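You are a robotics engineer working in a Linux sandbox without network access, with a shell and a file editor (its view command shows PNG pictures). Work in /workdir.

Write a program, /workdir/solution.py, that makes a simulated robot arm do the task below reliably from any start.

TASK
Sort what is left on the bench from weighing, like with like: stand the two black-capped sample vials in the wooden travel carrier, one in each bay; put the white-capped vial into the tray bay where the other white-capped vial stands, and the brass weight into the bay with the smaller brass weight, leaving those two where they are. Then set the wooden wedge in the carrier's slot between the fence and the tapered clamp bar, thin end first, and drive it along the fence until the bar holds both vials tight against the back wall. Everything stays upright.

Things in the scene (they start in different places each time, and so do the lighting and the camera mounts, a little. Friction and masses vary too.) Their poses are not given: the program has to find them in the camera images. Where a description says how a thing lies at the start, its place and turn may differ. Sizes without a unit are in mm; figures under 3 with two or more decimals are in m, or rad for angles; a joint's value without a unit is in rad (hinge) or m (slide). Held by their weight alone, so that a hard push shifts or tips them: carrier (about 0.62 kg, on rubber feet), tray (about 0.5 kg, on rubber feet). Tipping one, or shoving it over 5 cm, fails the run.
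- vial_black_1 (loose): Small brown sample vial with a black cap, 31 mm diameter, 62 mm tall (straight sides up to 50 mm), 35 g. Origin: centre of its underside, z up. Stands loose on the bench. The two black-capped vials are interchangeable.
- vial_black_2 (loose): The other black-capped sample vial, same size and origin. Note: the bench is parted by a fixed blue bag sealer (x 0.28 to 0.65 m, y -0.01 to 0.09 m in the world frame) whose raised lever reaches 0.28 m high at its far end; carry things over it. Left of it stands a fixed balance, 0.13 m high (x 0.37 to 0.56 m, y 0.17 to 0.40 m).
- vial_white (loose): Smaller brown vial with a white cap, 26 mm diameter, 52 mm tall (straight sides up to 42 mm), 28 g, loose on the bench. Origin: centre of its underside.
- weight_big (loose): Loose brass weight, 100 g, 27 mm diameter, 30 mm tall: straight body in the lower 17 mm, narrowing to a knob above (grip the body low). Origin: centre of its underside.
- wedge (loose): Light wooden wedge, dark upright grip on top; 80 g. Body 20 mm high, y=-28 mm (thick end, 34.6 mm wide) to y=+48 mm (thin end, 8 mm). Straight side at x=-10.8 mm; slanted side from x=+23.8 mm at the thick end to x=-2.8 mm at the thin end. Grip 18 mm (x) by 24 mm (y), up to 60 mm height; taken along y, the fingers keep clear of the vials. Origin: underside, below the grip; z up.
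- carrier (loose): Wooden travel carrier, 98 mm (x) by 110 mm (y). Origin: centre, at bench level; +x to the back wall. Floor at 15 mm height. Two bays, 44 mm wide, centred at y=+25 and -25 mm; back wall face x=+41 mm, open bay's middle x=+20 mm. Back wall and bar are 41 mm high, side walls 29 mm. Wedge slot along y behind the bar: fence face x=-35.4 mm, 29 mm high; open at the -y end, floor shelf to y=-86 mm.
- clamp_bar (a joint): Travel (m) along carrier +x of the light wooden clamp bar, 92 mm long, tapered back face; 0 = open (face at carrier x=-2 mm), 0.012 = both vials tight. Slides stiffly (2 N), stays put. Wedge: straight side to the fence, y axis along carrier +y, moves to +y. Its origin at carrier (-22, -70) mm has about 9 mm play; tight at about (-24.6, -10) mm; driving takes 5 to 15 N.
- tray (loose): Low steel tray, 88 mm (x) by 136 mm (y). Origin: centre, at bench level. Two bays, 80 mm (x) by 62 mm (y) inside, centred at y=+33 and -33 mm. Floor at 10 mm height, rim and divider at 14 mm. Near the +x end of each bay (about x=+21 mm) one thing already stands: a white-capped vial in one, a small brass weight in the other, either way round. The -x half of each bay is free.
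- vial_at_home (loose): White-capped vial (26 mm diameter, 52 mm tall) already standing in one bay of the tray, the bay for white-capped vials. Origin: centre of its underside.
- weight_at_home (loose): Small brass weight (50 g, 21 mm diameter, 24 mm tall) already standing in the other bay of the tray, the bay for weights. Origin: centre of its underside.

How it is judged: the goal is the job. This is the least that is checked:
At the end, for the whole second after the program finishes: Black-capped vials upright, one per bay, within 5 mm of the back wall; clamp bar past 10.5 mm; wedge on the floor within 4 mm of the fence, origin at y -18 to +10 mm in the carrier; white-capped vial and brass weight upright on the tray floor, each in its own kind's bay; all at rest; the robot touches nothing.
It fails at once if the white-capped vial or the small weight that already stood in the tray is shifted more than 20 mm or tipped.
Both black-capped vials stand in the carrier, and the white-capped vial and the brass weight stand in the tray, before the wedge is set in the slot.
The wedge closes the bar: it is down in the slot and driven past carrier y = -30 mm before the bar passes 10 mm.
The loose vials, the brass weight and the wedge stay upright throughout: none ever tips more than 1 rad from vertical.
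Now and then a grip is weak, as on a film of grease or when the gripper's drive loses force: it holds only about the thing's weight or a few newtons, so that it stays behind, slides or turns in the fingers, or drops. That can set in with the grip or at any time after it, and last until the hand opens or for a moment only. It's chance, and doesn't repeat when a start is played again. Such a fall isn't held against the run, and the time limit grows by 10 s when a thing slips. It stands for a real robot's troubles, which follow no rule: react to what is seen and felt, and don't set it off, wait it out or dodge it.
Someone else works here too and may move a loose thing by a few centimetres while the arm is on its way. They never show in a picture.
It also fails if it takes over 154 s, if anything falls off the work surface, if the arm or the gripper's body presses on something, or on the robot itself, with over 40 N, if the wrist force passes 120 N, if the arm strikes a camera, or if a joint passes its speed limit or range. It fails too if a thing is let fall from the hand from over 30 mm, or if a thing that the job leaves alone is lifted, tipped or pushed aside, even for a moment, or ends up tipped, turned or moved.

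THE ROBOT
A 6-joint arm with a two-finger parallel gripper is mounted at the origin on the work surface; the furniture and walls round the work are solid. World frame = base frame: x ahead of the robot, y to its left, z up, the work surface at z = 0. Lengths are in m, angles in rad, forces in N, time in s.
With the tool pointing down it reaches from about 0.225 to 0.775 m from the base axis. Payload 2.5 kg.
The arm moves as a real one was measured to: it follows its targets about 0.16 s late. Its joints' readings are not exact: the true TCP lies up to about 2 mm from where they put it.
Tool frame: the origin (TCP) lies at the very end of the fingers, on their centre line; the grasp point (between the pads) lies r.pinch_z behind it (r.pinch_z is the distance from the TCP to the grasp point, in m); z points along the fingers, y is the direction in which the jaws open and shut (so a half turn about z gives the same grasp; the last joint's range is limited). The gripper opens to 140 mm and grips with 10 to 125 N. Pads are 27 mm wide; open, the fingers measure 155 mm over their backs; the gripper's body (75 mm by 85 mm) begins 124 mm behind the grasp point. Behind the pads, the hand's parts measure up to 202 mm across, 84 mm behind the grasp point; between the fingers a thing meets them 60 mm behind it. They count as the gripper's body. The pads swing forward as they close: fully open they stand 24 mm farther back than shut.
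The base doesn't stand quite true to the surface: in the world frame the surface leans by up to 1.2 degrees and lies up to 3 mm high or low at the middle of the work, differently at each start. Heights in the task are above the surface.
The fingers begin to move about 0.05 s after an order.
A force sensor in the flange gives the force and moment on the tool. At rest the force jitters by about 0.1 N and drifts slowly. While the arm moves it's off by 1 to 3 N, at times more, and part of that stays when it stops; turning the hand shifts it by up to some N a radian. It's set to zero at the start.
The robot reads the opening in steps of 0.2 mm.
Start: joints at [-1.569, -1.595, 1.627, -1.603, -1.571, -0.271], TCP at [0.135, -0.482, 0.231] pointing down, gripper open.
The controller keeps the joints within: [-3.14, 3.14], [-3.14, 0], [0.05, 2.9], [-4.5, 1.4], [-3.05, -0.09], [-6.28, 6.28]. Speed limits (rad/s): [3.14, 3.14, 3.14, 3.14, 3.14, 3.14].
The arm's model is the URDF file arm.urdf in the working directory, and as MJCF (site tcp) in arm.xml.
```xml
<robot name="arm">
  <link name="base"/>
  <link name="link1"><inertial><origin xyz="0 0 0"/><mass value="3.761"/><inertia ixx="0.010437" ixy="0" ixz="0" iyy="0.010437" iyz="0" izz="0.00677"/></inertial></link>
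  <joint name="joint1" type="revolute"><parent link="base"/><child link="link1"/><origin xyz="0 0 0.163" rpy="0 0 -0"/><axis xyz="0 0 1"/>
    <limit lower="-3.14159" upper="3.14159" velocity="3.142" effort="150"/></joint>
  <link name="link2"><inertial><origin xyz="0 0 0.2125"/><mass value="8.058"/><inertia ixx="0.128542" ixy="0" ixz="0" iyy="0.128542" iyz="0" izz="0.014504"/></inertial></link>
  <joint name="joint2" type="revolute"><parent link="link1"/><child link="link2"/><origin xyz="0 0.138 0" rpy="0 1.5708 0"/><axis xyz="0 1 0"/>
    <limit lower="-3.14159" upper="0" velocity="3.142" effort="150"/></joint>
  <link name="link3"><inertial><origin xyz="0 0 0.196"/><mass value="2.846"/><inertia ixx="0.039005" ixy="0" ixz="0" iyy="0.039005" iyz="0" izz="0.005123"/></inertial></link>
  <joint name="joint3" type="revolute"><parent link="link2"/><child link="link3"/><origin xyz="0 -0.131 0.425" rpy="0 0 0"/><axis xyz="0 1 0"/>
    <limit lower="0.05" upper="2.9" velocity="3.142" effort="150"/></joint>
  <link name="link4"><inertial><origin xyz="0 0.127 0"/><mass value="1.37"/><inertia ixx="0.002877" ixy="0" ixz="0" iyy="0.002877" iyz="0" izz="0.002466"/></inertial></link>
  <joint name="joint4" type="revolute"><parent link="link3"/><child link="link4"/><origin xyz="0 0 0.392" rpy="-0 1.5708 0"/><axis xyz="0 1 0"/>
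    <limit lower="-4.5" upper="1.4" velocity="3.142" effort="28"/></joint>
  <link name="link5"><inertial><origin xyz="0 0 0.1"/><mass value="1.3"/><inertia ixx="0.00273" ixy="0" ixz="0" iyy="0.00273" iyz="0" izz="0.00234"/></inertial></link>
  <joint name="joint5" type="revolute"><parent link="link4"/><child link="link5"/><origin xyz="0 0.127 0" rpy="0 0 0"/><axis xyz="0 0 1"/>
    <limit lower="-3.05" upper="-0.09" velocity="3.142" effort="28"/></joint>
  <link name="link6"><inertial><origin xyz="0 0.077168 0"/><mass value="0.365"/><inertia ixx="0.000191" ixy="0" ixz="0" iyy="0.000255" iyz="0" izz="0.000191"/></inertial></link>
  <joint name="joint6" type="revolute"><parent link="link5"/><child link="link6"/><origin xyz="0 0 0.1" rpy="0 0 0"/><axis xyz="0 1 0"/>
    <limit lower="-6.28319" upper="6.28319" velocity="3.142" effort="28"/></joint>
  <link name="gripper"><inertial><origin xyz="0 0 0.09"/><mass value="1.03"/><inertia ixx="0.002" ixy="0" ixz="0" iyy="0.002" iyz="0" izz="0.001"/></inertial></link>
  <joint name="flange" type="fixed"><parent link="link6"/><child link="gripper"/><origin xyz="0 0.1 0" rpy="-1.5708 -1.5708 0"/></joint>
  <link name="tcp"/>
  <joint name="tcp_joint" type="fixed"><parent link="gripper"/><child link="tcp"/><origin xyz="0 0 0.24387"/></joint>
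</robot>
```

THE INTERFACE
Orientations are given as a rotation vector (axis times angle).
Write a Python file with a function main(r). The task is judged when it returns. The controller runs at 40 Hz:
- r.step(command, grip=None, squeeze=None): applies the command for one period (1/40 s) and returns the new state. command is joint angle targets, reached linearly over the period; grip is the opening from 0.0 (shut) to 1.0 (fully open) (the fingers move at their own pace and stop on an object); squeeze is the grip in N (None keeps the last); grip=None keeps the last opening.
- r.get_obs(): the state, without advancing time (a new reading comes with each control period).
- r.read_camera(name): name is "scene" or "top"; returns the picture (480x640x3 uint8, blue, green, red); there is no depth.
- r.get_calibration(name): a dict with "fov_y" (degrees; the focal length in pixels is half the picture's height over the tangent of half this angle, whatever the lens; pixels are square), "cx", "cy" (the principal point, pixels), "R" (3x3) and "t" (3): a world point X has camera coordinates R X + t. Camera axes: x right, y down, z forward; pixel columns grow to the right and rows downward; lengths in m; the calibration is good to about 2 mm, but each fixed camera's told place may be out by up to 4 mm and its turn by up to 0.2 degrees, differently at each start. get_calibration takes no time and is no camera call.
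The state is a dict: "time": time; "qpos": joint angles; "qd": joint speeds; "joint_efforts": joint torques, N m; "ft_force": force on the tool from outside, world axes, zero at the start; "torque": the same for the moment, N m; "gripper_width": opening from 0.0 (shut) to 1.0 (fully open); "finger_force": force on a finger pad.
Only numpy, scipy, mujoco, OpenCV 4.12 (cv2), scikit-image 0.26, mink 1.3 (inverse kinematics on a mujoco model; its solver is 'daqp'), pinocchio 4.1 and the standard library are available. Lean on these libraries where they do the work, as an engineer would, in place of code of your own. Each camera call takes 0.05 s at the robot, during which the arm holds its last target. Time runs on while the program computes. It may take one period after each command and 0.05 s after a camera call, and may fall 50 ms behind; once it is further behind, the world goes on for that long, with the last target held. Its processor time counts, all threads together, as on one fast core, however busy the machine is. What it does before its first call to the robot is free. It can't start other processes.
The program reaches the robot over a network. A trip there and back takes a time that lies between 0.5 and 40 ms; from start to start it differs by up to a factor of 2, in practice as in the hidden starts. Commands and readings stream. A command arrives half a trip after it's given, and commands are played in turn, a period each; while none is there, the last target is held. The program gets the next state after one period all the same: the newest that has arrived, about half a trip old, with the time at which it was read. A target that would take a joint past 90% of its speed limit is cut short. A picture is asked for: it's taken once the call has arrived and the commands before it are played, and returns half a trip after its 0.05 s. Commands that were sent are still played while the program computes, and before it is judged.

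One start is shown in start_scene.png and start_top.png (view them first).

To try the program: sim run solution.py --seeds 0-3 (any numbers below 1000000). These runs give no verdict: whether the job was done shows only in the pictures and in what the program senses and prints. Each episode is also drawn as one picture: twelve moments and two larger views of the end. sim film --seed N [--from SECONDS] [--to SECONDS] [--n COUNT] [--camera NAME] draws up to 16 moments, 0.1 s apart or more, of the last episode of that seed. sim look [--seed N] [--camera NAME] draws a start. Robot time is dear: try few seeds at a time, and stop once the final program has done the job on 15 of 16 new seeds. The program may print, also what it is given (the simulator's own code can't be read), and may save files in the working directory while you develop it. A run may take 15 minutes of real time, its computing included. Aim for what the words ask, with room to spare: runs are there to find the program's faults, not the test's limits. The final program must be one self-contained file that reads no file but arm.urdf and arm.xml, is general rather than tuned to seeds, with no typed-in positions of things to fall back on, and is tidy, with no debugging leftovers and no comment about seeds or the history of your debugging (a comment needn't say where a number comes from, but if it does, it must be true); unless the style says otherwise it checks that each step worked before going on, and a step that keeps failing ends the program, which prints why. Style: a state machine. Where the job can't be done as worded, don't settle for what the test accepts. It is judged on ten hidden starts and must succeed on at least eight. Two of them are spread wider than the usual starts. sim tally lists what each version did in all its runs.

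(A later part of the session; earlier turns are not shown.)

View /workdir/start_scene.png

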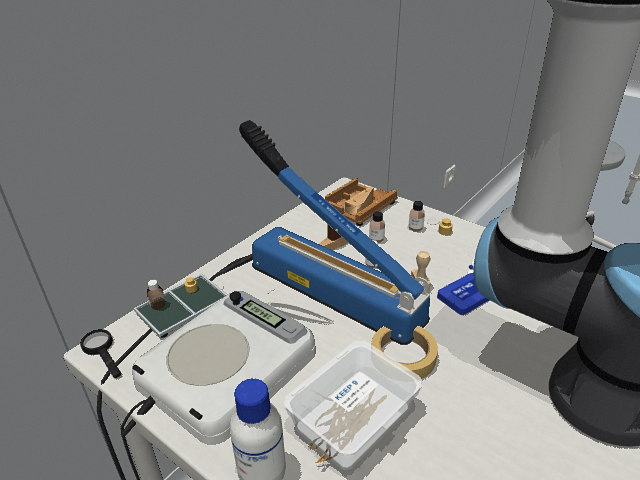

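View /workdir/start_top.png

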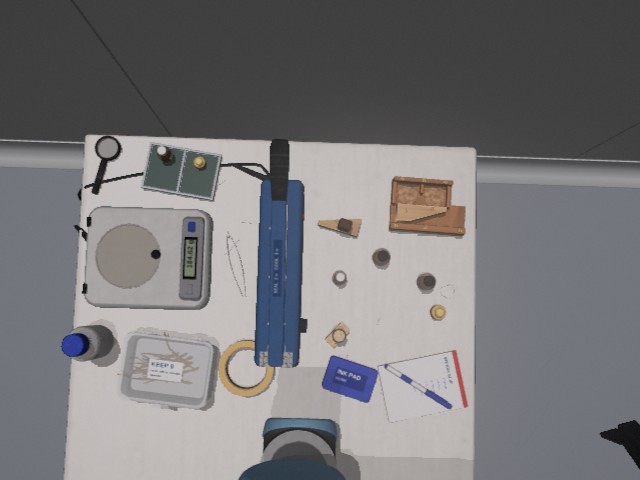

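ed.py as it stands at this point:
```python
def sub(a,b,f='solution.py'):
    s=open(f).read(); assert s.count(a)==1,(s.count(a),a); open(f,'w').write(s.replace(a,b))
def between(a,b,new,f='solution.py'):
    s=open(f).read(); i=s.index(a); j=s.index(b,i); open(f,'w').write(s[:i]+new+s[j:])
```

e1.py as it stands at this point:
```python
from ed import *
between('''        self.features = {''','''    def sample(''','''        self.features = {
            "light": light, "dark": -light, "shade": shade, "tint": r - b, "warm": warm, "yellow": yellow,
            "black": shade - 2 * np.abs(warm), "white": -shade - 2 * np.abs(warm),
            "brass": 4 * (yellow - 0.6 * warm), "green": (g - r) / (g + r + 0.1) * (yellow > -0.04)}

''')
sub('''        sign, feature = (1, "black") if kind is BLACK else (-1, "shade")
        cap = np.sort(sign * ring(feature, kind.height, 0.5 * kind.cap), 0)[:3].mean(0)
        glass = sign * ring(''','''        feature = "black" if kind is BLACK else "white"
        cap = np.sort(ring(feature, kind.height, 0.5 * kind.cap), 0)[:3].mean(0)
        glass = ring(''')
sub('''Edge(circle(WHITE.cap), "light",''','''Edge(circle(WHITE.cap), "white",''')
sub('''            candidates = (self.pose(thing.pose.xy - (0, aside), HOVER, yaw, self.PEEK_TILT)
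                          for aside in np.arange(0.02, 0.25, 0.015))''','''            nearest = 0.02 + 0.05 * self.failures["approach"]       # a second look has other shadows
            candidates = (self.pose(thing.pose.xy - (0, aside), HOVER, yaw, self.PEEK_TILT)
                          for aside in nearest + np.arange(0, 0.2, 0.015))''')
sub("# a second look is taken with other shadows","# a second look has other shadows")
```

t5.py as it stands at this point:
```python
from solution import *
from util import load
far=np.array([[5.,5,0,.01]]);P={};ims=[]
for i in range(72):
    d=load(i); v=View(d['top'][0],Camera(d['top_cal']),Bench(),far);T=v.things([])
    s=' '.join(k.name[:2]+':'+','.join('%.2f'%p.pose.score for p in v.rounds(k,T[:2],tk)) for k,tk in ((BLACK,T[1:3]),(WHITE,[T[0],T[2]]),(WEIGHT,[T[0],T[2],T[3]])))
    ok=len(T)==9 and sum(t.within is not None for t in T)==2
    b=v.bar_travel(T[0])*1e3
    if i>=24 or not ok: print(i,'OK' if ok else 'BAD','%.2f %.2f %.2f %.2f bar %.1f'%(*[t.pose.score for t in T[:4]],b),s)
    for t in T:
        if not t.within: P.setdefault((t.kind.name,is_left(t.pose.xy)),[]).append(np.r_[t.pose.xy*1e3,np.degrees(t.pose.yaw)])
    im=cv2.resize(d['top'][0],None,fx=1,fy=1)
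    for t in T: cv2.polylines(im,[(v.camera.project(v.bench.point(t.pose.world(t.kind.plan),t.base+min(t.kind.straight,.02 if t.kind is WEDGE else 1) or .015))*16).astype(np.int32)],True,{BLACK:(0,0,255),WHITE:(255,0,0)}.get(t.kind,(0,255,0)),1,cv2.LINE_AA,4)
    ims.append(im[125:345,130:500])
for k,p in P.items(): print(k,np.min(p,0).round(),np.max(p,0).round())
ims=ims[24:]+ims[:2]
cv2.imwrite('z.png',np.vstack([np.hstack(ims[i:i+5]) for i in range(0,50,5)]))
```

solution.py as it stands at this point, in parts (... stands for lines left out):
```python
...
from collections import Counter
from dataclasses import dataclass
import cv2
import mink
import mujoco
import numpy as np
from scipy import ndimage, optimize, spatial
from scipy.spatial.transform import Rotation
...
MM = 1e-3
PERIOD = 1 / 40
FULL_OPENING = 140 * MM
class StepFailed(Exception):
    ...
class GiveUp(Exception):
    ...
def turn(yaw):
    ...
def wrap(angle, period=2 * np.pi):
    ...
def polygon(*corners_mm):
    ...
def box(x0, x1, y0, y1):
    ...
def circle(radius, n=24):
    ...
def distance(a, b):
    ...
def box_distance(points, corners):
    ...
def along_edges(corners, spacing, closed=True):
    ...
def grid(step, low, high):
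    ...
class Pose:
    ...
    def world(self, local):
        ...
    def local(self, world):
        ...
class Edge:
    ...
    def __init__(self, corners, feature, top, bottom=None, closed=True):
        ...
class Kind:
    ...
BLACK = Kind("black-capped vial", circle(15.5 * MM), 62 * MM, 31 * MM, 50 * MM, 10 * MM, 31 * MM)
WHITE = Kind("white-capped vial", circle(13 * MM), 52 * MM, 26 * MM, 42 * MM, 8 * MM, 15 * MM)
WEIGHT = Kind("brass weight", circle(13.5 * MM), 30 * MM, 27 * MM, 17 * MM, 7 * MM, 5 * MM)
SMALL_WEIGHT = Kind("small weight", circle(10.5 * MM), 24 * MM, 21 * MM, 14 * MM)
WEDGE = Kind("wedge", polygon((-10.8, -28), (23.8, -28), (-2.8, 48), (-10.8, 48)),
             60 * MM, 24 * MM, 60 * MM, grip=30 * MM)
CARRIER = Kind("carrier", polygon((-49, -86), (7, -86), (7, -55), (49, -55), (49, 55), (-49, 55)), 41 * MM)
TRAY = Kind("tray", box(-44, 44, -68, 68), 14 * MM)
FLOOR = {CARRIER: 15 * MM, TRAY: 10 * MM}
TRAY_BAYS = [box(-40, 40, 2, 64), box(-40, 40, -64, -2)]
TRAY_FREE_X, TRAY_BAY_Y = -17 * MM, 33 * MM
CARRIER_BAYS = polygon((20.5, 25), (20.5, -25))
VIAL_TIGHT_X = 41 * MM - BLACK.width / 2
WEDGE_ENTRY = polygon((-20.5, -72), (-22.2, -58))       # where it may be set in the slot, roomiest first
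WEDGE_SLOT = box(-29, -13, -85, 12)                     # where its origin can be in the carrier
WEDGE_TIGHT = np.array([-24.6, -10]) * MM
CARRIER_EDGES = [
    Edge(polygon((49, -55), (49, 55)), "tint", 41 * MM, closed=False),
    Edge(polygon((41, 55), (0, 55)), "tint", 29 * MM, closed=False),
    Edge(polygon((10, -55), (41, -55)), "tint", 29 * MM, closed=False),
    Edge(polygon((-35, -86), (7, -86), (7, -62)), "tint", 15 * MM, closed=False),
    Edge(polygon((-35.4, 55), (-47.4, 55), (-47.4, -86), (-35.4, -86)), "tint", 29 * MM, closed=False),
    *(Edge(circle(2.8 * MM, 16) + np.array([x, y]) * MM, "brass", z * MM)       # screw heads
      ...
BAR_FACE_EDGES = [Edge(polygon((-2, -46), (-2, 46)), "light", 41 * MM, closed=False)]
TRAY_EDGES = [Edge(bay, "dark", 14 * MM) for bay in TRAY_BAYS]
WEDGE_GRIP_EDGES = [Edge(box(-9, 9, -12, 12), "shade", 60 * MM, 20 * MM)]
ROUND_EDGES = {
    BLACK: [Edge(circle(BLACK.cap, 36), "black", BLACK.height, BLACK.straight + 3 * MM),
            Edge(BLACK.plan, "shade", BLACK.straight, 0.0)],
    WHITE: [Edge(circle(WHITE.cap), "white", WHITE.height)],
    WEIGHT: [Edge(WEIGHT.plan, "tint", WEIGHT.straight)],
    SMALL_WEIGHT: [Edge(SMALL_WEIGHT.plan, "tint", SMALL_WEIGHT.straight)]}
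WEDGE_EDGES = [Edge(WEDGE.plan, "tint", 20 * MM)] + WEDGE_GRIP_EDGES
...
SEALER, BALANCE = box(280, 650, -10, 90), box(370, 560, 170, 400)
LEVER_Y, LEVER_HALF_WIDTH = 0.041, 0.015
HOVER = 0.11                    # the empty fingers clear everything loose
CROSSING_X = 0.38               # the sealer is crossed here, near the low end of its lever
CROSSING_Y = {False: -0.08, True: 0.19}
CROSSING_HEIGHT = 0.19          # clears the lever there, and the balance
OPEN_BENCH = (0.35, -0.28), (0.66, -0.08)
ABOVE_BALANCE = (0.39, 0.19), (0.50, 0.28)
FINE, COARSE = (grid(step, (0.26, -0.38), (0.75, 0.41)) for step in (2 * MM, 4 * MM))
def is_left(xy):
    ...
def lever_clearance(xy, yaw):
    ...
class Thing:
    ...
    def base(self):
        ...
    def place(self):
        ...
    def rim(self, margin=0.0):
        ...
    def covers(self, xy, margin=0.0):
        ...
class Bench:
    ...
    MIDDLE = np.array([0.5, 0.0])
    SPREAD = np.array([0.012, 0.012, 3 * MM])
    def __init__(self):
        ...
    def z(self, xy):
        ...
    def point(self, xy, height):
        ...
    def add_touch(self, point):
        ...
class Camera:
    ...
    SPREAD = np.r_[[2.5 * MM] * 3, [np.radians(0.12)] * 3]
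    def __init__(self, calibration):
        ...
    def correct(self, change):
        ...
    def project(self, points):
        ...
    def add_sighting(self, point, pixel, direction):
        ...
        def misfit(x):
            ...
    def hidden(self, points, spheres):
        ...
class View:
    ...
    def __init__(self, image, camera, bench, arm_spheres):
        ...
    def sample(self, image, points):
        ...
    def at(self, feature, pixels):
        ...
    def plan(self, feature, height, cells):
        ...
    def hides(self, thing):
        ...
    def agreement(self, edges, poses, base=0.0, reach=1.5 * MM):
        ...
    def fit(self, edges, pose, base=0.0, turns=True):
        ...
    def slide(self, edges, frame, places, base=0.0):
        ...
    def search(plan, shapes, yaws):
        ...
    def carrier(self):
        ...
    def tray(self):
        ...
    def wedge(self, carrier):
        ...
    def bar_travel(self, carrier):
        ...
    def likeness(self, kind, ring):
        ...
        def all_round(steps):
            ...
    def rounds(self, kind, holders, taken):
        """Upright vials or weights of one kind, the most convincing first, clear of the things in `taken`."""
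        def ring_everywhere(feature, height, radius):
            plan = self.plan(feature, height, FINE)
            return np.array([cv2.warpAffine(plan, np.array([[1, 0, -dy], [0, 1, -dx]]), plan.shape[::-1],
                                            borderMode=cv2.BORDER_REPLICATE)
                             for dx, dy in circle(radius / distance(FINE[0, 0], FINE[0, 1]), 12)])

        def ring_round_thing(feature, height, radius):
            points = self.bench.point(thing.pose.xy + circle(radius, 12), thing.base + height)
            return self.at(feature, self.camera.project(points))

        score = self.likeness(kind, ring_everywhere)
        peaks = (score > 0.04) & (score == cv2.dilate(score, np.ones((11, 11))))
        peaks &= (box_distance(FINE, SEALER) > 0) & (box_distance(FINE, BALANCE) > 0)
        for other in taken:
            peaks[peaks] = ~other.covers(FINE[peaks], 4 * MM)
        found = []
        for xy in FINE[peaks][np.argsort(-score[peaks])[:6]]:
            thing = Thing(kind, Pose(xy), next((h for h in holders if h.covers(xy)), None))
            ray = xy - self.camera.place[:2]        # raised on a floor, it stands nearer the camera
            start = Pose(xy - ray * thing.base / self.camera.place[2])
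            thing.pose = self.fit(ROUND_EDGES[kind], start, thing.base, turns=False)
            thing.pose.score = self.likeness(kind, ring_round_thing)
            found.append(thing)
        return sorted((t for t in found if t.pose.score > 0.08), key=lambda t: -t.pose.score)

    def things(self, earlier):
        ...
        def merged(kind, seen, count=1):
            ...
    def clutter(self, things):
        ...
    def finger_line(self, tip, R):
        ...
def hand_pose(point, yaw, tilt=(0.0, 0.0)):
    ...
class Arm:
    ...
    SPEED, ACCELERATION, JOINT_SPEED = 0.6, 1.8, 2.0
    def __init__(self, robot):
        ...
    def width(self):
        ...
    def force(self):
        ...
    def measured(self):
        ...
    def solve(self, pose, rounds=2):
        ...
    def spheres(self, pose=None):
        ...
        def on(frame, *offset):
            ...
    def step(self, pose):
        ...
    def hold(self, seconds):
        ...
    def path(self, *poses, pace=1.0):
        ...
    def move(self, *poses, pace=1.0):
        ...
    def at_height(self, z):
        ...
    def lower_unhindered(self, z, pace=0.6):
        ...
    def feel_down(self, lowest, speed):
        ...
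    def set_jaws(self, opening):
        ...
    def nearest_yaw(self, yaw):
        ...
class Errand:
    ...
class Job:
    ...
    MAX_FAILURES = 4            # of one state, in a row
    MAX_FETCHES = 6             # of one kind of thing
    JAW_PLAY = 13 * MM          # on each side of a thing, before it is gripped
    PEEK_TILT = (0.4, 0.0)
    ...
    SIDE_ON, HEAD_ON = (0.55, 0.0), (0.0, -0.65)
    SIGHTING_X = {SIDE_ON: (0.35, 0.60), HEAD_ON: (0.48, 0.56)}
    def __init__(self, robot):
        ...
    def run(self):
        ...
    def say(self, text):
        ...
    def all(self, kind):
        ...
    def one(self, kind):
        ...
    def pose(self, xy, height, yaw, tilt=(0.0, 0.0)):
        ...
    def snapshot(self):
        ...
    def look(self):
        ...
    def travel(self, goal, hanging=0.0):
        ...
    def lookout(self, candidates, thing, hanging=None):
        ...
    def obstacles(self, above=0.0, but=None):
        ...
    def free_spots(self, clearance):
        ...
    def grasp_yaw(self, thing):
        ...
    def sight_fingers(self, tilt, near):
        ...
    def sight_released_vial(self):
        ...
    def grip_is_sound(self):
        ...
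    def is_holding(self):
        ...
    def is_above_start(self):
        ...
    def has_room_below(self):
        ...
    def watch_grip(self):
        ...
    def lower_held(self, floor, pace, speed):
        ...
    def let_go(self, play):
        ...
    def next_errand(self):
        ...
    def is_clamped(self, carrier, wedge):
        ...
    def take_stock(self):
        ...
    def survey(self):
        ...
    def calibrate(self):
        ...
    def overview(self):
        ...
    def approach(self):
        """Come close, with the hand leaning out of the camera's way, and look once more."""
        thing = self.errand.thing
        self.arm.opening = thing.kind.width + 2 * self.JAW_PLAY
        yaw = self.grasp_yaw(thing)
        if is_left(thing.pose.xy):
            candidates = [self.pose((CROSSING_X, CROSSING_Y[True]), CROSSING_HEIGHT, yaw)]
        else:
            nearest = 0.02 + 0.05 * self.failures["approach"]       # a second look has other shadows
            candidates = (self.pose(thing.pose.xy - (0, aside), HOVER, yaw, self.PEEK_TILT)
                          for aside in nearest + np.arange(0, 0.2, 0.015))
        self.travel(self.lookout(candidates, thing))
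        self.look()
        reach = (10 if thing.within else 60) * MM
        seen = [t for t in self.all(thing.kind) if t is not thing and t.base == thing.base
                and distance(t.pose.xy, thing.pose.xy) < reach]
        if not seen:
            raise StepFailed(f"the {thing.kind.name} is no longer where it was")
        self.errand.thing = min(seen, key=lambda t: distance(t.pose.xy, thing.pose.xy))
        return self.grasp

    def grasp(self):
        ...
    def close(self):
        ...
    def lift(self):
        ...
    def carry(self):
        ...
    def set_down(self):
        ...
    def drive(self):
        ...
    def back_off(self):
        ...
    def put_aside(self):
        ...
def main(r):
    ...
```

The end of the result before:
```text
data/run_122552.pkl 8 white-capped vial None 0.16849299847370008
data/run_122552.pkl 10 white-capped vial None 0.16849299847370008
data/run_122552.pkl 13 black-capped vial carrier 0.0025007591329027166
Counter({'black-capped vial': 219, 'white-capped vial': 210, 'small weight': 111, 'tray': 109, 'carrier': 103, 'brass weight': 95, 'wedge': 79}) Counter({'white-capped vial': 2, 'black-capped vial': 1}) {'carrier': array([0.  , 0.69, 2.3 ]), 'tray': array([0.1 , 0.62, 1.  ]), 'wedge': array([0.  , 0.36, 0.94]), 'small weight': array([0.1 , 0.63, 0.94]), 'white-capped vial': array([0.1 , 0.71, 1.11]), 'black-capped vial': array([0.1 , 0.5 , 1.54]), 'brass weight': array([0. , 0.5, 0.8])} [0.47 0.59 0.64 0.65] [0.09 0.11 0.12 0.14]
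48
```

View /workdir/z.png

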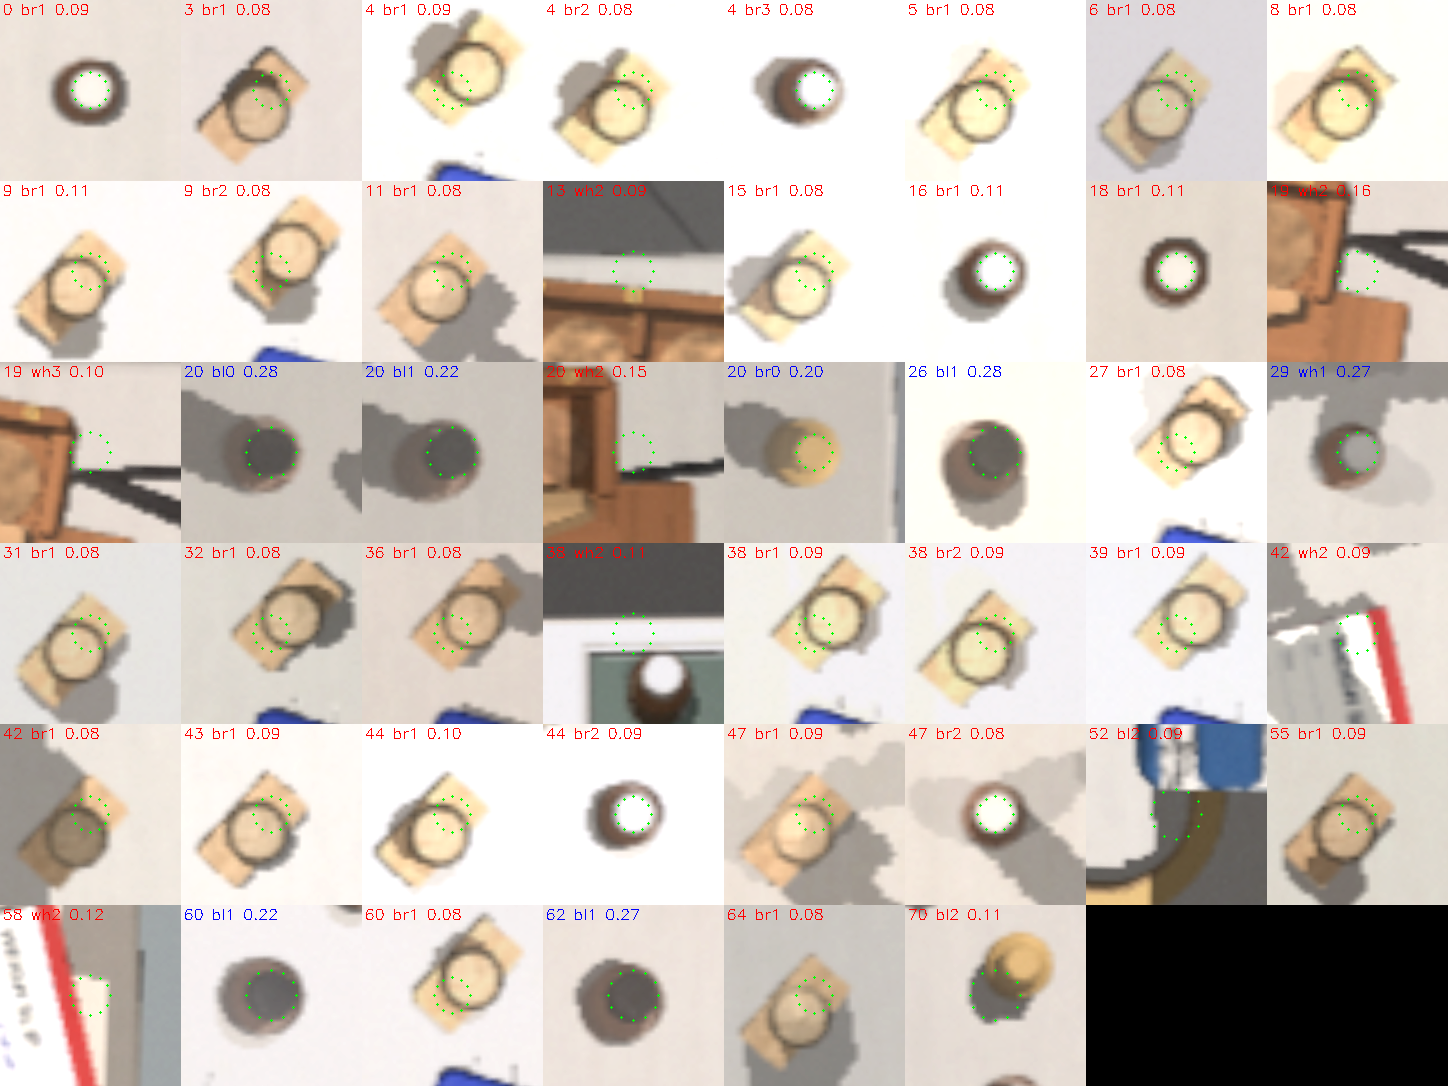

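```bash
cd /workdir; cat > e1.py <<'E'
from ed import *
sub('''        return sorted((t for t in found if t.pose.score > 0.08), key''','''        enough = 0.18 if kind is WHITE else 0.13
        return sorted((t for t in found if t.pose.score > enough), key''')
sub('0.02 + 0.05 * self.failures["approach"]       #','0.02 + 0.035 * self.failures["approach"]      #')
E
python3 e1.py; python3 t5.py | grep -c OK; python3 -m pyflakes solution.py; awk 'length>120' solution.py; sed -n '345,790p' solution.py
```

```bash
cd /workdir; sleep 45; sim run solution.py --seeds 1000-1007
```

```text
48
        best = Pose(np.zeros(2), 0.0, -1.0)
        for yaw in yaws:
            drawing = np.zeros((2 * half + 1,) * 2, np.uint8)
            for shape in shapes:
                cells = (shape @ turn(yaw).T / step + half)[:, ::-1]
                cv2.fillPoly(drawing, [np.round(cells * 16).astype(np.int32)], 255, cv2.LINE_AA, 4)
            drawing = drawing.astype(np.float32) / 255
            near = cv2.dilate(drawing, np.ones((5, 5))) > 0
            kernel = np.where(near, drawing - drawing[near].mean(), 0)
            match = cv2.filter2D(plan, -1, kernel / (kernel ** 2).sum(), borderType=cv2.BORDER_CONSTANT)
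            cell = np.unravel_index(np.argmax(match), match.shape)
            if match[cell] > best.score:
                best = Pose(COARSE[cell], yaw, match[cell])
        return best

    def carrier(self):
        plan = np.clip(self.plan("warm", 25 * MM, COARSE) / 0.2, 0, 1)
        rough = self.search(plan, [CARRIER.plan], np.radians(np.arange(-90, 91, 6)))
        return Thing(CARRIER, self.fit(CARRIER_EDGES, rough)) if rough.score > 0.65 else None

    def tray(self):
        plan = np.clip(self.plan("green", FLOOR[TRAY], COARSE) / 0.03, 0, 1)
        rough = self.search(plan, TRAY_BAYS, np.radians(np.arange(-84, 85, 6)))
        return Thing(TRAY, self.fit(TRAY_EDGES, rough)) if rough.score > 0.4 else None

    def wedge(self, carrier):
        """In the slot it is found by its dark grip, on the bench by its shape."""
        slot = grid(1 * MM, WEDGE_SLOT[0] + MM, WEDGE_SLOT[2] - MM).reshape(-1, 2)
        rough = self.slide(WEDGE_GRIP_EDGES, carrier.pose, slot, FLOOR[CARRIER])
        if rough.score > 0.52:
            return Thing(WEDGE, self.fit(WEDGE_GRIP_EDGES, rough, FLOOR[CARRIER], turns=False), carrier)
        plan = np.clip((self.plan("warm", 20 * MM, COARSE) - 0.04) / 0.1, 0, 1)
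        near = distance(COARSE, carrier.pose.xy) < 0.11
        plan[near] *= ~carrier.covers(COARSE[near], 6 * MM)
        rough = self.search(plan, [WEDGE.plan], np.radians(np.arange(-180, 180, 9)))
        pose = self.fit(WEDGE_EDGES, rough)
        has_grip = self.slide(WEDGE_GRIP_EDGES, pose, np.zeros((1, 2))).score > 0.35
        return Thing(WEDGE, pose) if pose.score > 0.55 and has_grip else None

    def bar_travel(self, carrier):
        places = np.c_[np.arange(-1, 15, 0.2) * MM, np.zeros(80)]
        return carrier.pose.local(self.slide(BAR_FACE_EDGES, carrier.pose, places).xy)[0]

    def likeness(self, kind, ring):
        """How much the picture looks like an upright vial or weight.

        ring(feature, height, radius) gives a feature at twelve points round the place in question.
        """
        def all_round(steps):
            return np.sort(steps, 0)[:6].mean(0)

        radius = kind.width / 2
        if kind in (WEIGHT, SMALL_WEIGHT):      # a yellow disc of the right size
            return 2.5 * all_round(ring("yellow", kind.straight, radius - 3 * MM)
                                   - np.abs(ring("yellow", kind.straight, radius + 4 * MM)))
        # An even, colourless cap, darker or lighter than the brown glass all round it.
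        feature = "black" if kind is BLACK else "white"
        cap = np.sort(ring(feature, kind.height, 0.5 * kind.cap), 0)[:3].mean(0)
        glass = ring(feature, kind.straight, radius - 2.5 * MM)
        cap_warmth = ring("warm", kind.height, 0.4 * kind.cap).mean(0)
        warmer = ring("warm", kind.straight, radius - 2.5 * MM) - np.maximum(cap_warmth, 0)
        darker = 0.85 - ring("light", kind.straight, radius - 2.5 * MM)
        brown_share = (np.clip(warmer / 0.025, 0, 1) * np.clip(darker / 0.2, 0, 1)).mean(0)
        return (all_round(cap - glass) * np.clip((brown_share - 0.2) / 0.35, 0, 1)
                * np.clip(2 - np.abs(cap_warmth) / 0.05, 0, 1))

    def rounds(self, kind, holders, taken):
        """Upright vials or weights of one kind, the most convincing first, clear of the things in `taken`."""
        def ring_everywhere(feature, height, radius):
            plan = self.plan(feature, height, FINE)
            return np.array([cv2.warpAffine(plan, np.array([[1, 0, -dy], [0, 1, -dx]]), plan.shape[::-1],
                                            borderMode=cv2.BORDER_REPLICATE)
                             for dx, dy in circle(radius / distance(FINE[0, 0], FINE[0, 1]), 12)])

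        def ring_round_thing(feature, height, radius):
            points = self.bench.point(thing.pose.xy + circle(radius, 12), thing.base + height)
            return self.at(feature, self.camera.project(points))

        score = self.likeness(kind, ring_everywhere)
        peaks = (score > 0.04) & (score == cv2.dilate(score, np.ones((11, 11))))
        peaks &= (box_distance(FINE, SEALER) > 0) & (box_distance(FINE, BALANCE) > 0)
        for other in taken:
            peaks[peaks] = ~other.covers(FINE[peaks], 4 * MM)
        found = []
        for xy in FINE[peaks][np.argsort(-score[peaks])[:6]]:
            thing = Thing(kind, Pose(xy), next((h for h in holders if h.covers(xy)), None))
            ray = xy - self.camera.place[:2]        # raised on a floor, it stands nearer the camera
            start = Pose(xy - ray * thing.base / self.camera.place[2])
            thing.pose = self.fit(ROUND_EDGES[kind], start, thing.base, turns=False)
            thing.pose.score = self.likeness(kind, ring_round_thing)
            found.append(thing)
        enough = 0.18 if kind is WHITE else 0.13
        return sorted((t for t in found if t.pose.score > enough), key=lambda t: -t.pose.score)

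    def things(self, earlier):
        """All the things; those that the arm hides, or that are missed, come from an earlier list."""
        def merged(kind, seen, count=1):
            seen = [t for t in seen if t and not self.hides(t)]
            unseen = [t for t in earlier if t.kind is kind
                      and all(distance(t.pose.xy, s.pose.xy) > 20 * MM for s in seen)]
            hidden = [t for t in unseen if self.hides(t)]
            return (hidden + seen + [t for t in unseen if t not in hidden])[:count]

        holders = merged(CARRIER, [self.carrier()]) + merged(TRAY, [self.tray()])
        if len(holders) < 2:
            raise StepFailed("the carrier or the tray is not to be seen")
        carrier, tray = holders
        wedge = merged(WEDGE, [self.wedge(carrier)])
        small = merged(SMALL_WEIGHT, [t for t in self.rounds(SMALL_WEIGHT, holders, [carrier])
                                      if t.within is tray and t.place[0] > 0])
        weight = merged(WEIGHT, self.rounds(WEIGHT, holders, [carrier] + wedge + small))
        whites = merged(WHITE, self.rounds(WHITE, holders, [carrier] + wedge), 2)
        blacks = merged(BLACK, self.rounds(BLACK, holders, [tray] + wedge), 2)
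        return holders + wedge + small + weight + whites + blacks

    def clutter(self, things):
        """Points on coloured things that are no part of the job."""
        coloured = (np.abs(self.plan("warm", 20 * MM, COARSE)) > 0.1).astype(np.uint8)
        points = COARSE[cv2.morphologyEx(coloured, cv2.MORPH_OPEN, np.ones((3, 3))) > 0]
        known = np.any([thing.covers(points, 12 * MM) for thing in things], 0)
        return points[~known & ~self.camera.hidden(self.bench.point(points, 0.0), self.arm_spheres)]

    def finger_line(self, tip, R):
        """Sight the centre line of the shut fingers: (point, pixel, direction), or None."""
        points = tip - np.outer(np.linspace(6, 18, 7) * MM, R[:, 2])
        line = self.camera.project(points)
        along = (line[-1] - line[0]) / distance(line[-1], line[0])
        across = np.array([-along[1], along[0]])
        offsets = np.arange(-18, 18.01, 0.1)
        pixels = line[:, None] + offsets[:, None] * across
        light = self.at("light", pixels).mean(0)
        darkest = np.argmin(np.where(np.abs(offsets) < 5, ndimage.uniform_filter1d(light, 50), np.inf))
        sides = []
        for way in (-1, 1):
            profile = light[darkest::way]
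            start = np.argmax(profile > light[darkest] + 0.1)
            ground = profile[start:start + 18].max()
            sides.append(offsets[darkest] + way * 0.1 * np.argmax(profile > (light[darkest] + ground) / 2))
            if start == 0 or ground < light[darkest] + 0.17:
                return None
        middle = np.mean(sides)
        section = self.camera.project(points[3] + box(-13.5, 13.5, -7.5, 7.5) @ R[:, :2].T) @ across
        if abs(sides[1] - sides[0] - np.ptp(section)) > 2.5 or abs(middle) > 6:
            return None
        return points[3], line[3] + middle * across, across


# ------------------------------------------------------------------ the arm

def hand_pose(point, yaw, tilt=(0.0, 0.0)):
    """Position, yaw (zero: the jaws move along y), and tilt from straight down about x and y."""
    return np.r_[point, yaw, tilt]


class Arm:
    """Smooth straight-line moves of the hand, and what the robot feels on the way."""
    SPEED, ACCELERATION, JOINT_SPEED = 0.6, 1.8, 2.0

    def __init__(self, robot):
        self.configuration = mink.Configuration(mujoco.MjModel.from_xml_path("arm.xml"))
        self.task = mink.FrameTask("tcp", "site", position_cost=1.0, orientation_cost=0.3)
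        self.robot = robot
        self.state = robot.get_obs()
        self.joints = np.array(self.state["qpos"])
        point, R = self.measured()
        self.target = hand_pose(point, np.arctan2(R[1, 0], R[0, 0]))
        self.opening, self.squeeze = FULL_OPENING, 20.0
        self.watch = None       # called after every period; may raise StepFailed

    @property
    def width(self):
        return self.state["gripper_width"] * FULL_OPENING

    @property
    def force(self):
        return np.array(self.state["ft_force"])

    def measured(self):
        self.configuration.update(np.array(self.state["qpos"]))
        frame = self.configuration.get_transform_frame_to_world("tcp", "site")
        return frame.translation().copy(), frame.rotation().as_matrix()

    def solve(self, pose, rounds=2):
        R = Rotation.from_rotvec([*pose[4:], 0]) * Rotation.from_euler("xz", [np.pi, pose[3]])
        self.task.set_target(mink.SE3.from_rotation_and_translation(mink.SO3.from_matrix(R.as_matrix()), pose[:3]))
        for _ in range(rounds):
            step = mink.solve_ik(self.configuration, [self.task], 1.0, "daqp", damping=1e-6)
            self.configuration.integrate_inplace(step, 1.0)
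        return self.configuration.q.copy()

    def spheres(self, pose=None):
        """Spheres (x, y, z, radius) that enclose the arm as it is, or as it would be at a pose."""
        self.configuration.update(np.array(self.state["qpos"]))
        if pose is not None:
            for share in (0.25, 0.5, 0.75, 1.0):
                self.solve(self.target + share * (pose - self.target))
        data, half = self.configuration.data, self.opening / 2

        def on(frame, *offset):
            return frame.xpos + frame.xmat.reshape(3, 3) @ offset

        link, tcp = data.body, data.site("tcp")
        rods = [(on(link("link2"), 0, 0, 0), on(link("link2"), 0, 0, 0.425), 0.065),
                (on(link("link3"), 0, 0, 0), on(link("link4"), 0, 0, 0), 0.05),
                (on(link("link4"), 0, -0.03, 0), on(link("link5"), 0, 0, 0), 0.048),
                (on(link("link5"), 0, 0, -0.035), on(link("link6"), 0, 0, 0), 0.048),
                (on(link("link6"), 0, -0.04, 0), on(tcp, 0, 0, -0.16), 0.048)]
        for side in (-1, 1):
            knuckle = on(tcp, 0, side * (0.02 + 0.85 * half), -0.075)
            rods += [(on(tcp, 0, side * 0.05, -0.14), knuckle, 0.024),
                     (knuckle, on(tcp, 0, side * (half + 0.004), -0.008), 0.017)]
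        return np.vstack([np.linspace(np.r_[a, r], np.r_[b, r], int(2 * distance(a, b) / r) + 2) for a, b, r in rods])

    def step(self, pose):
        self.configuration.update(self.joints)
        self.joints, self.target = self.solve(pose), pose
        self.state = self.robot.step(self.joints, grip=self.opening / FULL_OPENING, squeeze=self.squeeze)
        if self.watch:
            self.watch()

    def hold(self, seconds):
        """Stand still; gives the mean force over the last part of the wait."""
        forces = []
        for _ in range(round(seconds / PERIOD)):
            self.step(self.target)
            forces.append(self.force)
        return np.mean(forces[-5:], 0)

    def path(self, *poses, pace=1.0):
        """Minimum-jerk moves through some poses, overlapped so that the corners are rounded."""
        legs = np.diff([self.target, *poses], axis=0)
        lengths = np.linalg.norm(legs[:, :3], axis=1)
        self.configuration.update(self.joints)
        turns = np.zeros(len(legs))
        for i, (leg, end) in enumerate(zip(legs, poses)):
            joints = [self.configuration.q.copy()] + [self.solve(end - leg * k / 4) for k in (3, 2, 1, 0)]
            turns[i] = 4 * np.abs(np.diff(joints, axis=0)).max()
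        times = np.max([1.875 * lengths / self.SPEED, np.sqrt(5.77 * lengths / self.ACCELERATION),
                        1.875 * turns / self.JOINT_SPEED, np.sqrt(0.7 * turns)], 0) / pace + PERIOD
        starts = np.r_[0, np.cumsum(times[:-1] - 0.4 * np.minimum(times[:-1], times[1:]))]
        clock = np.arange(PERIOD, starts[-1] + times[-1] + PERIOD, PERIOD)
        s = np.clip((clock[:, None] - starts) / times, 0, 1)
        return self.target + (10 * s ** 3 - 15 * s ** 4 + 6 * s ** 5) @ legs

    def move(self, *poses, pace=1.0):
        for pose in self.path(*poses, pace=pace):
            self.step(pose)

    def at_height(self, z):
        return np.r_[self.target[:2], z, self.target[3:]]

    def lower_unhindered(self, z, pace=0.6):
        """Go straight down where nothing should be in the way; back off if something is."""
        rest = self.force
        for pose in [*self.path(self.at_height(z), pace=pace)] + [self.at_height(z)] * 8:
            self.step(pose)
            if self.force[2] - rest[2] > 6:
                self.step(self.at_height(self.measured()[0][2]))
                self.move(self.at_height(self.target[2] + 10 * MM))
                raise StepFailed("the hand met something on its way down")

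    def feel_down(self, lowest, speed):
        """Creep down until something pushes back; gives the height of contact, or None."""
        rest, rests_left = self.hold(0.15), 10
        while rests_left:
            z = max(self.target[2] - speed * PERIOD, lowest)
            rests_left -= z == lowest
            self.step(self.at_height(z))
            if self.force[2] - rest[2] > 3:
                # The arm lags behind: ease off at once, and see that the push was real.
                contact, pushes = self.measured()[0][2], []
                for relief in (1 * MM, 0.5 * MM, 0.0):
                    self.step(self.at_height(contact + relief))
                    pushes.append(self.force[2] - rest[2])
                if max(pushes) > 5:
                    return contact
            rest += 0.03 * (self.force - rest)
        return None

    def set_jaws(self, opening):
        """Open or shut the jaws and wait until they have stopped."""
        self.opening = opening
        widths = []
        while len(widths) < 8 or (np.ptp(widths[-5:]) > 0.3 * MM and len(widths) < 60):
            self.step(self.target)
            widths.append(self.width)

    def nearest_yaw(self, yaw):
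        """The yaw that gives the same grasp with the least turning, within the wrist's range."""
        wanted = np.clip(self.target[3], -2.2, 0.6)
        return wanted + wrap(yaw - wanted, np.pi)


# ------------------------------------------------------------------ the job

@dataclass
class Errand:
    """A thing to be moved to a place in the carrier or the tray."""
    thing: Thing
    holder: Kind
    places: np.ndarray          # in the holder's frame: the best place, or a line that starts there
    hand_yaw: float             # of the hand in the holder's frame, when setting down
    slipped: bool = False       # the grip was felt to give on the way
    doubted: bool = False       # it has once met something above the floor


class Job:
    """The state machine: every state is a method that returns the next state."""
    MAX_FAILURES = 4            # of one state, in a row
    MAX_FETCHES = 6             # of one kind of thing
    JAW_PLAY = 13 * MM          # on each side of a thing, before it is gripped
    PEEK_TILT = (0.4, 0.0)
    # Tilts that show the camera the fingers from the side and from ahead, and the x at which they do.
    SIDE_ON, HEAD_ON = (0.55, 0.0), (0.0, -0.65)
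    SIGHTING_X = {SIDE_ON: (0.35, 0.60), HEAD_ON: (0.48, 0.56)}

    def __init__(self, robot):
        self.arm = Arm(robot)
        self.robot = robot
        self.camera, self.bench = Camera(robot.get_calibration("top")), Bench()
        self.things, self.clutter, self.view = [], None, None
        self.errand, self.released, self.may_stop = None, None, False
        self.tries, self.failures, self.sighted, self.drives = Counter(), Counter(), Counter(), 0
        self.chance = np.random.default_rng(0)

    def run(self):
        state = self.take_stock
        try:
            while state:
                try:
                    name, state = state.__name__, state()
                    self.failures[name] = 0
                except StepFailed as failure:
                    self.say(f"{state.__name__}: {failure}")
                    self.failures[state.__name__] += 1
                    if self.failures[state.__name__] > self.MAX_FAILURES:
                        raise GiveUp(f"{state.__name__} keeps failing: {failure}")
                    state = self.back_off
        except GiveUp as reason:
            self.say(f"giving up: {reason}")

    def say(self, text):
        print(f"{self.arm.state['time']:6.1f} s  {text}")

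    # -------------------------------------------------------------- helpers

    def all(self, kind):
        return [thing for thing in self.things if thing.kind is kind]

    def one(self, kind):
        if not self.all(kind):
            raise StepFailed(f"the {kind.name} is not to be seen standing anywhere")
        return self.all(kind)[0]

    def pose(self, xy, height, yaw, tilt=(0.0, 0.0)):
        return hand_pose(self.bench.point(np.asarray(xy), height), yaw, tilt)

    def snapshot(self):
        self.view = View(self.robot.read_camera("top"), self.camera, self.bench, self.arm.spheres())

    def look(self):
        self.arm.hold(0.2)
        self.snapshot()
        self.things = self.view.things(self.things)

    def travel(self, goal, hanging=0.0):
        """Rise clear and go to a pose, by way of the low end of the sealer if it lies between."""
        here = self.arm.target
        route = [self.arm.at_height(max(here[2], self.bench.z(here[:2]) + HOVER + hanging))]
        if is_left(here) != is_left(goal):
            route += [self.pose((CROSSING_X, CROSSING_Y[is_left(end)]), CROSSING_HEIGHT + hanging, end[3])
                      for end in (here, goal)]
        if is_left(here):
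            route[0][2] = max(route[0][2], self.bench.z(here[:2]) + CROSSING_HEIGHT + hanging)
        self.arm.move(*route, goal)

    def lookout(self, candidates, thing, hanging=None):
        """The first of some hand poses from which the camera sees a thing clear of the arm."""
        rim = thing.rim(8 * MM)
        points = np.vstack([self.bench.point(rim, h) for h in (0.0, thing.base + thing.kind.height)])
        for pose in candidates:
            spheres = self.arm.spheres(pose)
            if hanging:
                spheres = np.vstack([spheres, [*pose[:2], pose[2] - hanging / 2, 50 * MM]])
            if not self.camera.hidden(points, spheres).any():
                return pose
        raise StepFailed(f"the arm hides the {thing.kind.name} from every lookout")

    def obstacles(self, above=0.0, but=None):
        """Points on the rims of everything that reaches above some height."""
        rims = [t.rim() for t in self.things if t is not but and t.base + t.kind.height > above]
        return np.vstack(rims + [self.clutter])

    def free_spots(self, clearance):
        spots = grid(10 * MM, *OPEN_BENCH).reshape(-1, 2)
        room = spatial.KDTree(self.obstacles()).query(spots)[0]
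        room[np.any([thing.covers(spots) for thing in self.things], 0)] = 0
        return spots[room >= min(clearance, 0.8 * room.max())]

    def grasp_yaw(self, thing):
        """The hand's yaw that leaves the open fingers the most room, turning no more than needed."""
        if thing.kind is WEDGE:
            return self.arm.nearest_yaw(thing.pose.yaw)
        yaws = np.array([self.arm.nearest_yaw(yaw) for yaw in np.arange(0, np.pi, np.pi / 24)])
        inner = thing.kind.width / 2 / MM
        finger = box(-14, 14, inner, inner + self.JAW_PLAY / MM + 16)
        points = self.obstacles(thing.base + thing.kind.grip - 3 * MM, but=thing)
        room = np.array([box_distance(np.abs(Pose(thing.pose.xy, yaw).local(points)), finger).min() for yaw in yaws])
        room = np.minimum(room, lever_clearance(thing.pose.xy, yaws))
        final = self.one(self.errand.holder).pose.yaw + self.errand.hand_yaw
        return yaws[np.argmax(np.minimum(room, 25 * MM) - 4 * MM * np.abs(wrap(yaws - final, np.pi)))]

    def sight_fingers(self, tilt, near):
        """Show the camera the shut fingers against a free piece of bench, to correct its pose."""
        eye = self.camera.place
        spots = eye[:2] + (self.free_spots(30 * MM) - eye[:2]) * (1 - HOVER / eye[2])
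        usable = np.c_[np.clip(spots[:, 0], *self.SIGHTING_X[tilt]), spots[:, 1]]
        spot = usable[np.argmin(distance(usable, near) + 20 * distance(usable, spots))]
        self.travel(self.pose(spot, HOVER, self.arm.nearest_yaw(np.pi / 2), tilt))
        self.arm.hold(0.35)
        self.snapshot()
        sighting = self.view.finger_line(*self.arm.measured())
        if sighting:
            self.camera.add_sighting(*sighting)
            self.sighted[tilt] += 1
        return sighting is not None

    def sight_released_vial(self):
        """A vial stands where the jaws let go of it, which checks the camera at that spot."""
        (kind, xy), self.released = self.released, None
        for thing in self.all(kind):
            if kind in (BLACK, WHITE) and distance(thing.pose.xy, xy) < 5 * MM:
                height = thing.base + kind.height
                pixel = self.camera.project(self.bench.point(thing.pose.xy, height))
                for direction in np.eye(2):
                    self.camera.add_sighting(self.bench.point(xy, height), pixel, direction)

    def grip_is_sound(self):
        return (abs(self.arm.width - self.errand.thing.kind.width) < 3.5 * MM
                and self.arm.state["finger_force"] > 0.6 * self.arm.squeeze)

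    def is_holding(self):
        return self.errand is not None and self.arm.opening == 0 and self.arm.width > 8 * MM

    def is_above_start(self):
        return distance(self.arm.target[:2], self.errand.thing.pose.xy) < 3 * MM
```

```text
seed 1000: ran (94.4 s, 4.94 s of it while the program computed)
  peaks (forces smoothed over 0.04 s; joint_speed as a share of its limit): {'wrist_N': 23.55, 'joint_speed': 0.6}; upsets: ['vial_black_1 was moved 30 mm at 1.5 s']
  printed:
      23.5 s  fetching the black-capped vial
      36.8 s  fetching the black-capped vial
      50.3 s  fetching the white-capped vial
      62.5 s  fetching the brass weight
      73.2 s  fetching the wedge
      89.8 s  wedge driven with 5 N
      92.8 s  bar at 11.8 mm, vials 0.5 mm off the back wall, wedge at [-24.5  -9.3] mm
      92.8 s  done: everything is sorted and the vials are clamped
seed 1001: ran (91.73 s, 5.03 s of it while the program computed)
  peaks (forces smoothed over 0.04 s; joint_speed as a share of its limit): {'wrist_N': 27.37, 'joint_speed': 0.58}; upsets: ['vial_black_1 was moved 31 mm at 4.0 s']
  printed:
      23.9 s  fetching the black-capped vial
      34.7 s  fetching the black-capped vial
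      45.8 s  fetching the white-capped vial
      59.9 s  fetching the brass weight
      73.2 s  fetching the wedge
      88.4 s  wedge driven with 6 N
      90.1 s  bar at 11.6 mm, vials 0.0 mm off the back wall, wedge at [-24.3 -11. ] mm
      90.1 s  done: everything is sorted and the vials are clamped
seed 1002: ran (100.79 s, 5.59 s of it while the program computed)
  peaks (forces smoothed over 0.04 s; joint_speed as a share of its limit): {'wrist_N': 26.71, 'joint_speed': 0.57}
  printed:
      23.0 s  fetching the black-capped vial
      36.7 s  fetching the black-capped vial
      50.2 s  fetching the white-capped vial
      54.4 s  lift: the white-capped vial is slipping
      57.1 s  fetching the white-capped vial
      68.8 s  fetching the brass weight
      79.8 s  fetching the wedge
      96.2 s  wedge driven with 6 N
      99.2 s  bar at 12.2 mm, vials 0.0 mm off the back wall, wedge at [-24.5  -9.5] mm
      99.2 s  done: everything is sorted and the vials are clamped
seed 1003: ran (97.27 s, 5.4 s of it while the program computed)
  peaks (forces smoothed over 0.04 s; joint_speed as a share of its limit): {'wrist_N': 28.29, 'joint_speed': 0.6}; upsets: ['vial_black_1 was moved 34 mm at 1.5 s']
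  printed:
      23.0 s  fetching the black-capped vial
      34.0 s  fetching the black-capped vial
      45.1 s  fetching the white-capped vial
      49.8 s  lift: the white-capped vial is slipping
      51.8 s  fetching the white-capped vial
      65.6 s  fetching the brass weight
      78.7 s  fetching the wedge
      93.8 s  wedge driven with 6 N
      95.6 s  bar at 12.0 mm, vials 0.0 mm off the back wall, wedge at [-24.5 -11.2] mm
      95.6 s  done: everything is sorted and the vials are clamped
seed 1004: ran (92.07 s, 4.86 s of it while the program computed)
  peaks (forces smoothed over 0.04 s; joint_speed as a share of its limit): {'wrist_N': 28.44, 'joint_speed': 0.6}; upsets: ['vial_black_1 was moved 32 mm at 1.6 s']
  printed:
      23.4 s  fetching the black-capped vial
      34.8 s  fetching the black-capped vial
      45.7 s  fetching the white-capped vial
      60.7 s  fetching the brass weight
      73.7 s  fetching the wedge
      88.7 s  wedge driven with 6 N
      90.4 s  bar at 12.0 mm, vials 1.4 mm off the back wall, wedge at [-24.3 -11. ] mm
      90.4 s  done: everything is sorted and the vials are clamped
seed 1005: ran (92.17 s, 4.97 s of it while the program computed)
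  peaks (forces smoothed over 0.04 s; joint_speed as a share of its limit): {'wrist_N': 33.37, 'joint_speed': 0.59}
  printed:
      24.2 s  fetching the black-capped vial
      35.5 s  fetching the black-capped vial
      46.3 s  fetching the white-capped vial
      60.9 s  fetching the brass weight
      73.9 s  fetching the wedge
      88.8 s  wedge driven with 7 N
      90.5 s  bar at 12.0 mm, vials 0.0 mm off the back wall, wedge at [-24.  -10.8] mm
      90.5 s  done: everything is sorted and the vials are clamped
seed 1006: ran (95.87 s, 4.92 s of it while the program computed)
  peaks (forces smoothed over 0.04 s; joint_speed as a share of its limit): {'wrist_N': 23.07, 'joint_speed': 0.6}; upsets: ['vial_black_1 was moved 27 mm at 3.6 s']
  printed:
      23.1 s  fetching the black-capped vial
      37.1 s  fetching the black-capped vial
      50.7 s  fetching the white-capped vial
      62.8 s  fetching the brass weight
      74.7 s  fetching the wedge
      91.2 s  wedge driven with 6 N
      94.2 s  bar at 12.0 mm, vials 0.2 mm off the back wall, wedge at [-24.3  -9.8] mm
      94.2 s  done: everything is sorted and the vials are clamped
seed 1007: ran (94.64 s, 5.31 s of it while the program computed)
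  peaks (forces smoothed over 0.04 s; joint_speed as a share of its limit): {'wrist_N': 21.93, 'joint_speed': 0.6}; upsets: ['vial_black_1 was moved 19 mm at 1.8 s']
  printed:
      23.5 s  fetching the black-capped vial
      37.3 s  fetching the black-capped vial
      51.0 s  fetching the white-capped vial
      62.9 s  fetching the brass weight
      73.6 s  fetching the wedge
      90.1 s  wedge driven with 6 N
      93.1 s  bar at 11.6 mm, vials 1.0 mm off the back wall, wedge at [-24.5  -8.9] mm
      93.1 s  done: everything is sorted and the vials are clamped
seed 1000 drawn, picture: /workdir/pics/film_105_1000.png
seed 1001 drawn, picture: /workdir/pics/film_105_1001.png
seed 1002 drawn, picture: /workdir/pics/film_105_1002.png
seed 1003 drawn, picture: /workdir/pics/film_105_1003.png
seed 1004 drawn, picture: /workdir/pics/film_105_1004.png
seed 1005 drawn, picture: /workdir/pics/film_105_1005.png
seed 1006 drawn, picture: /workdir/pics/film_105_1006.png
seed 1007 drawn, picture: /workdir/pics/film_105_1007.png
8 run
```

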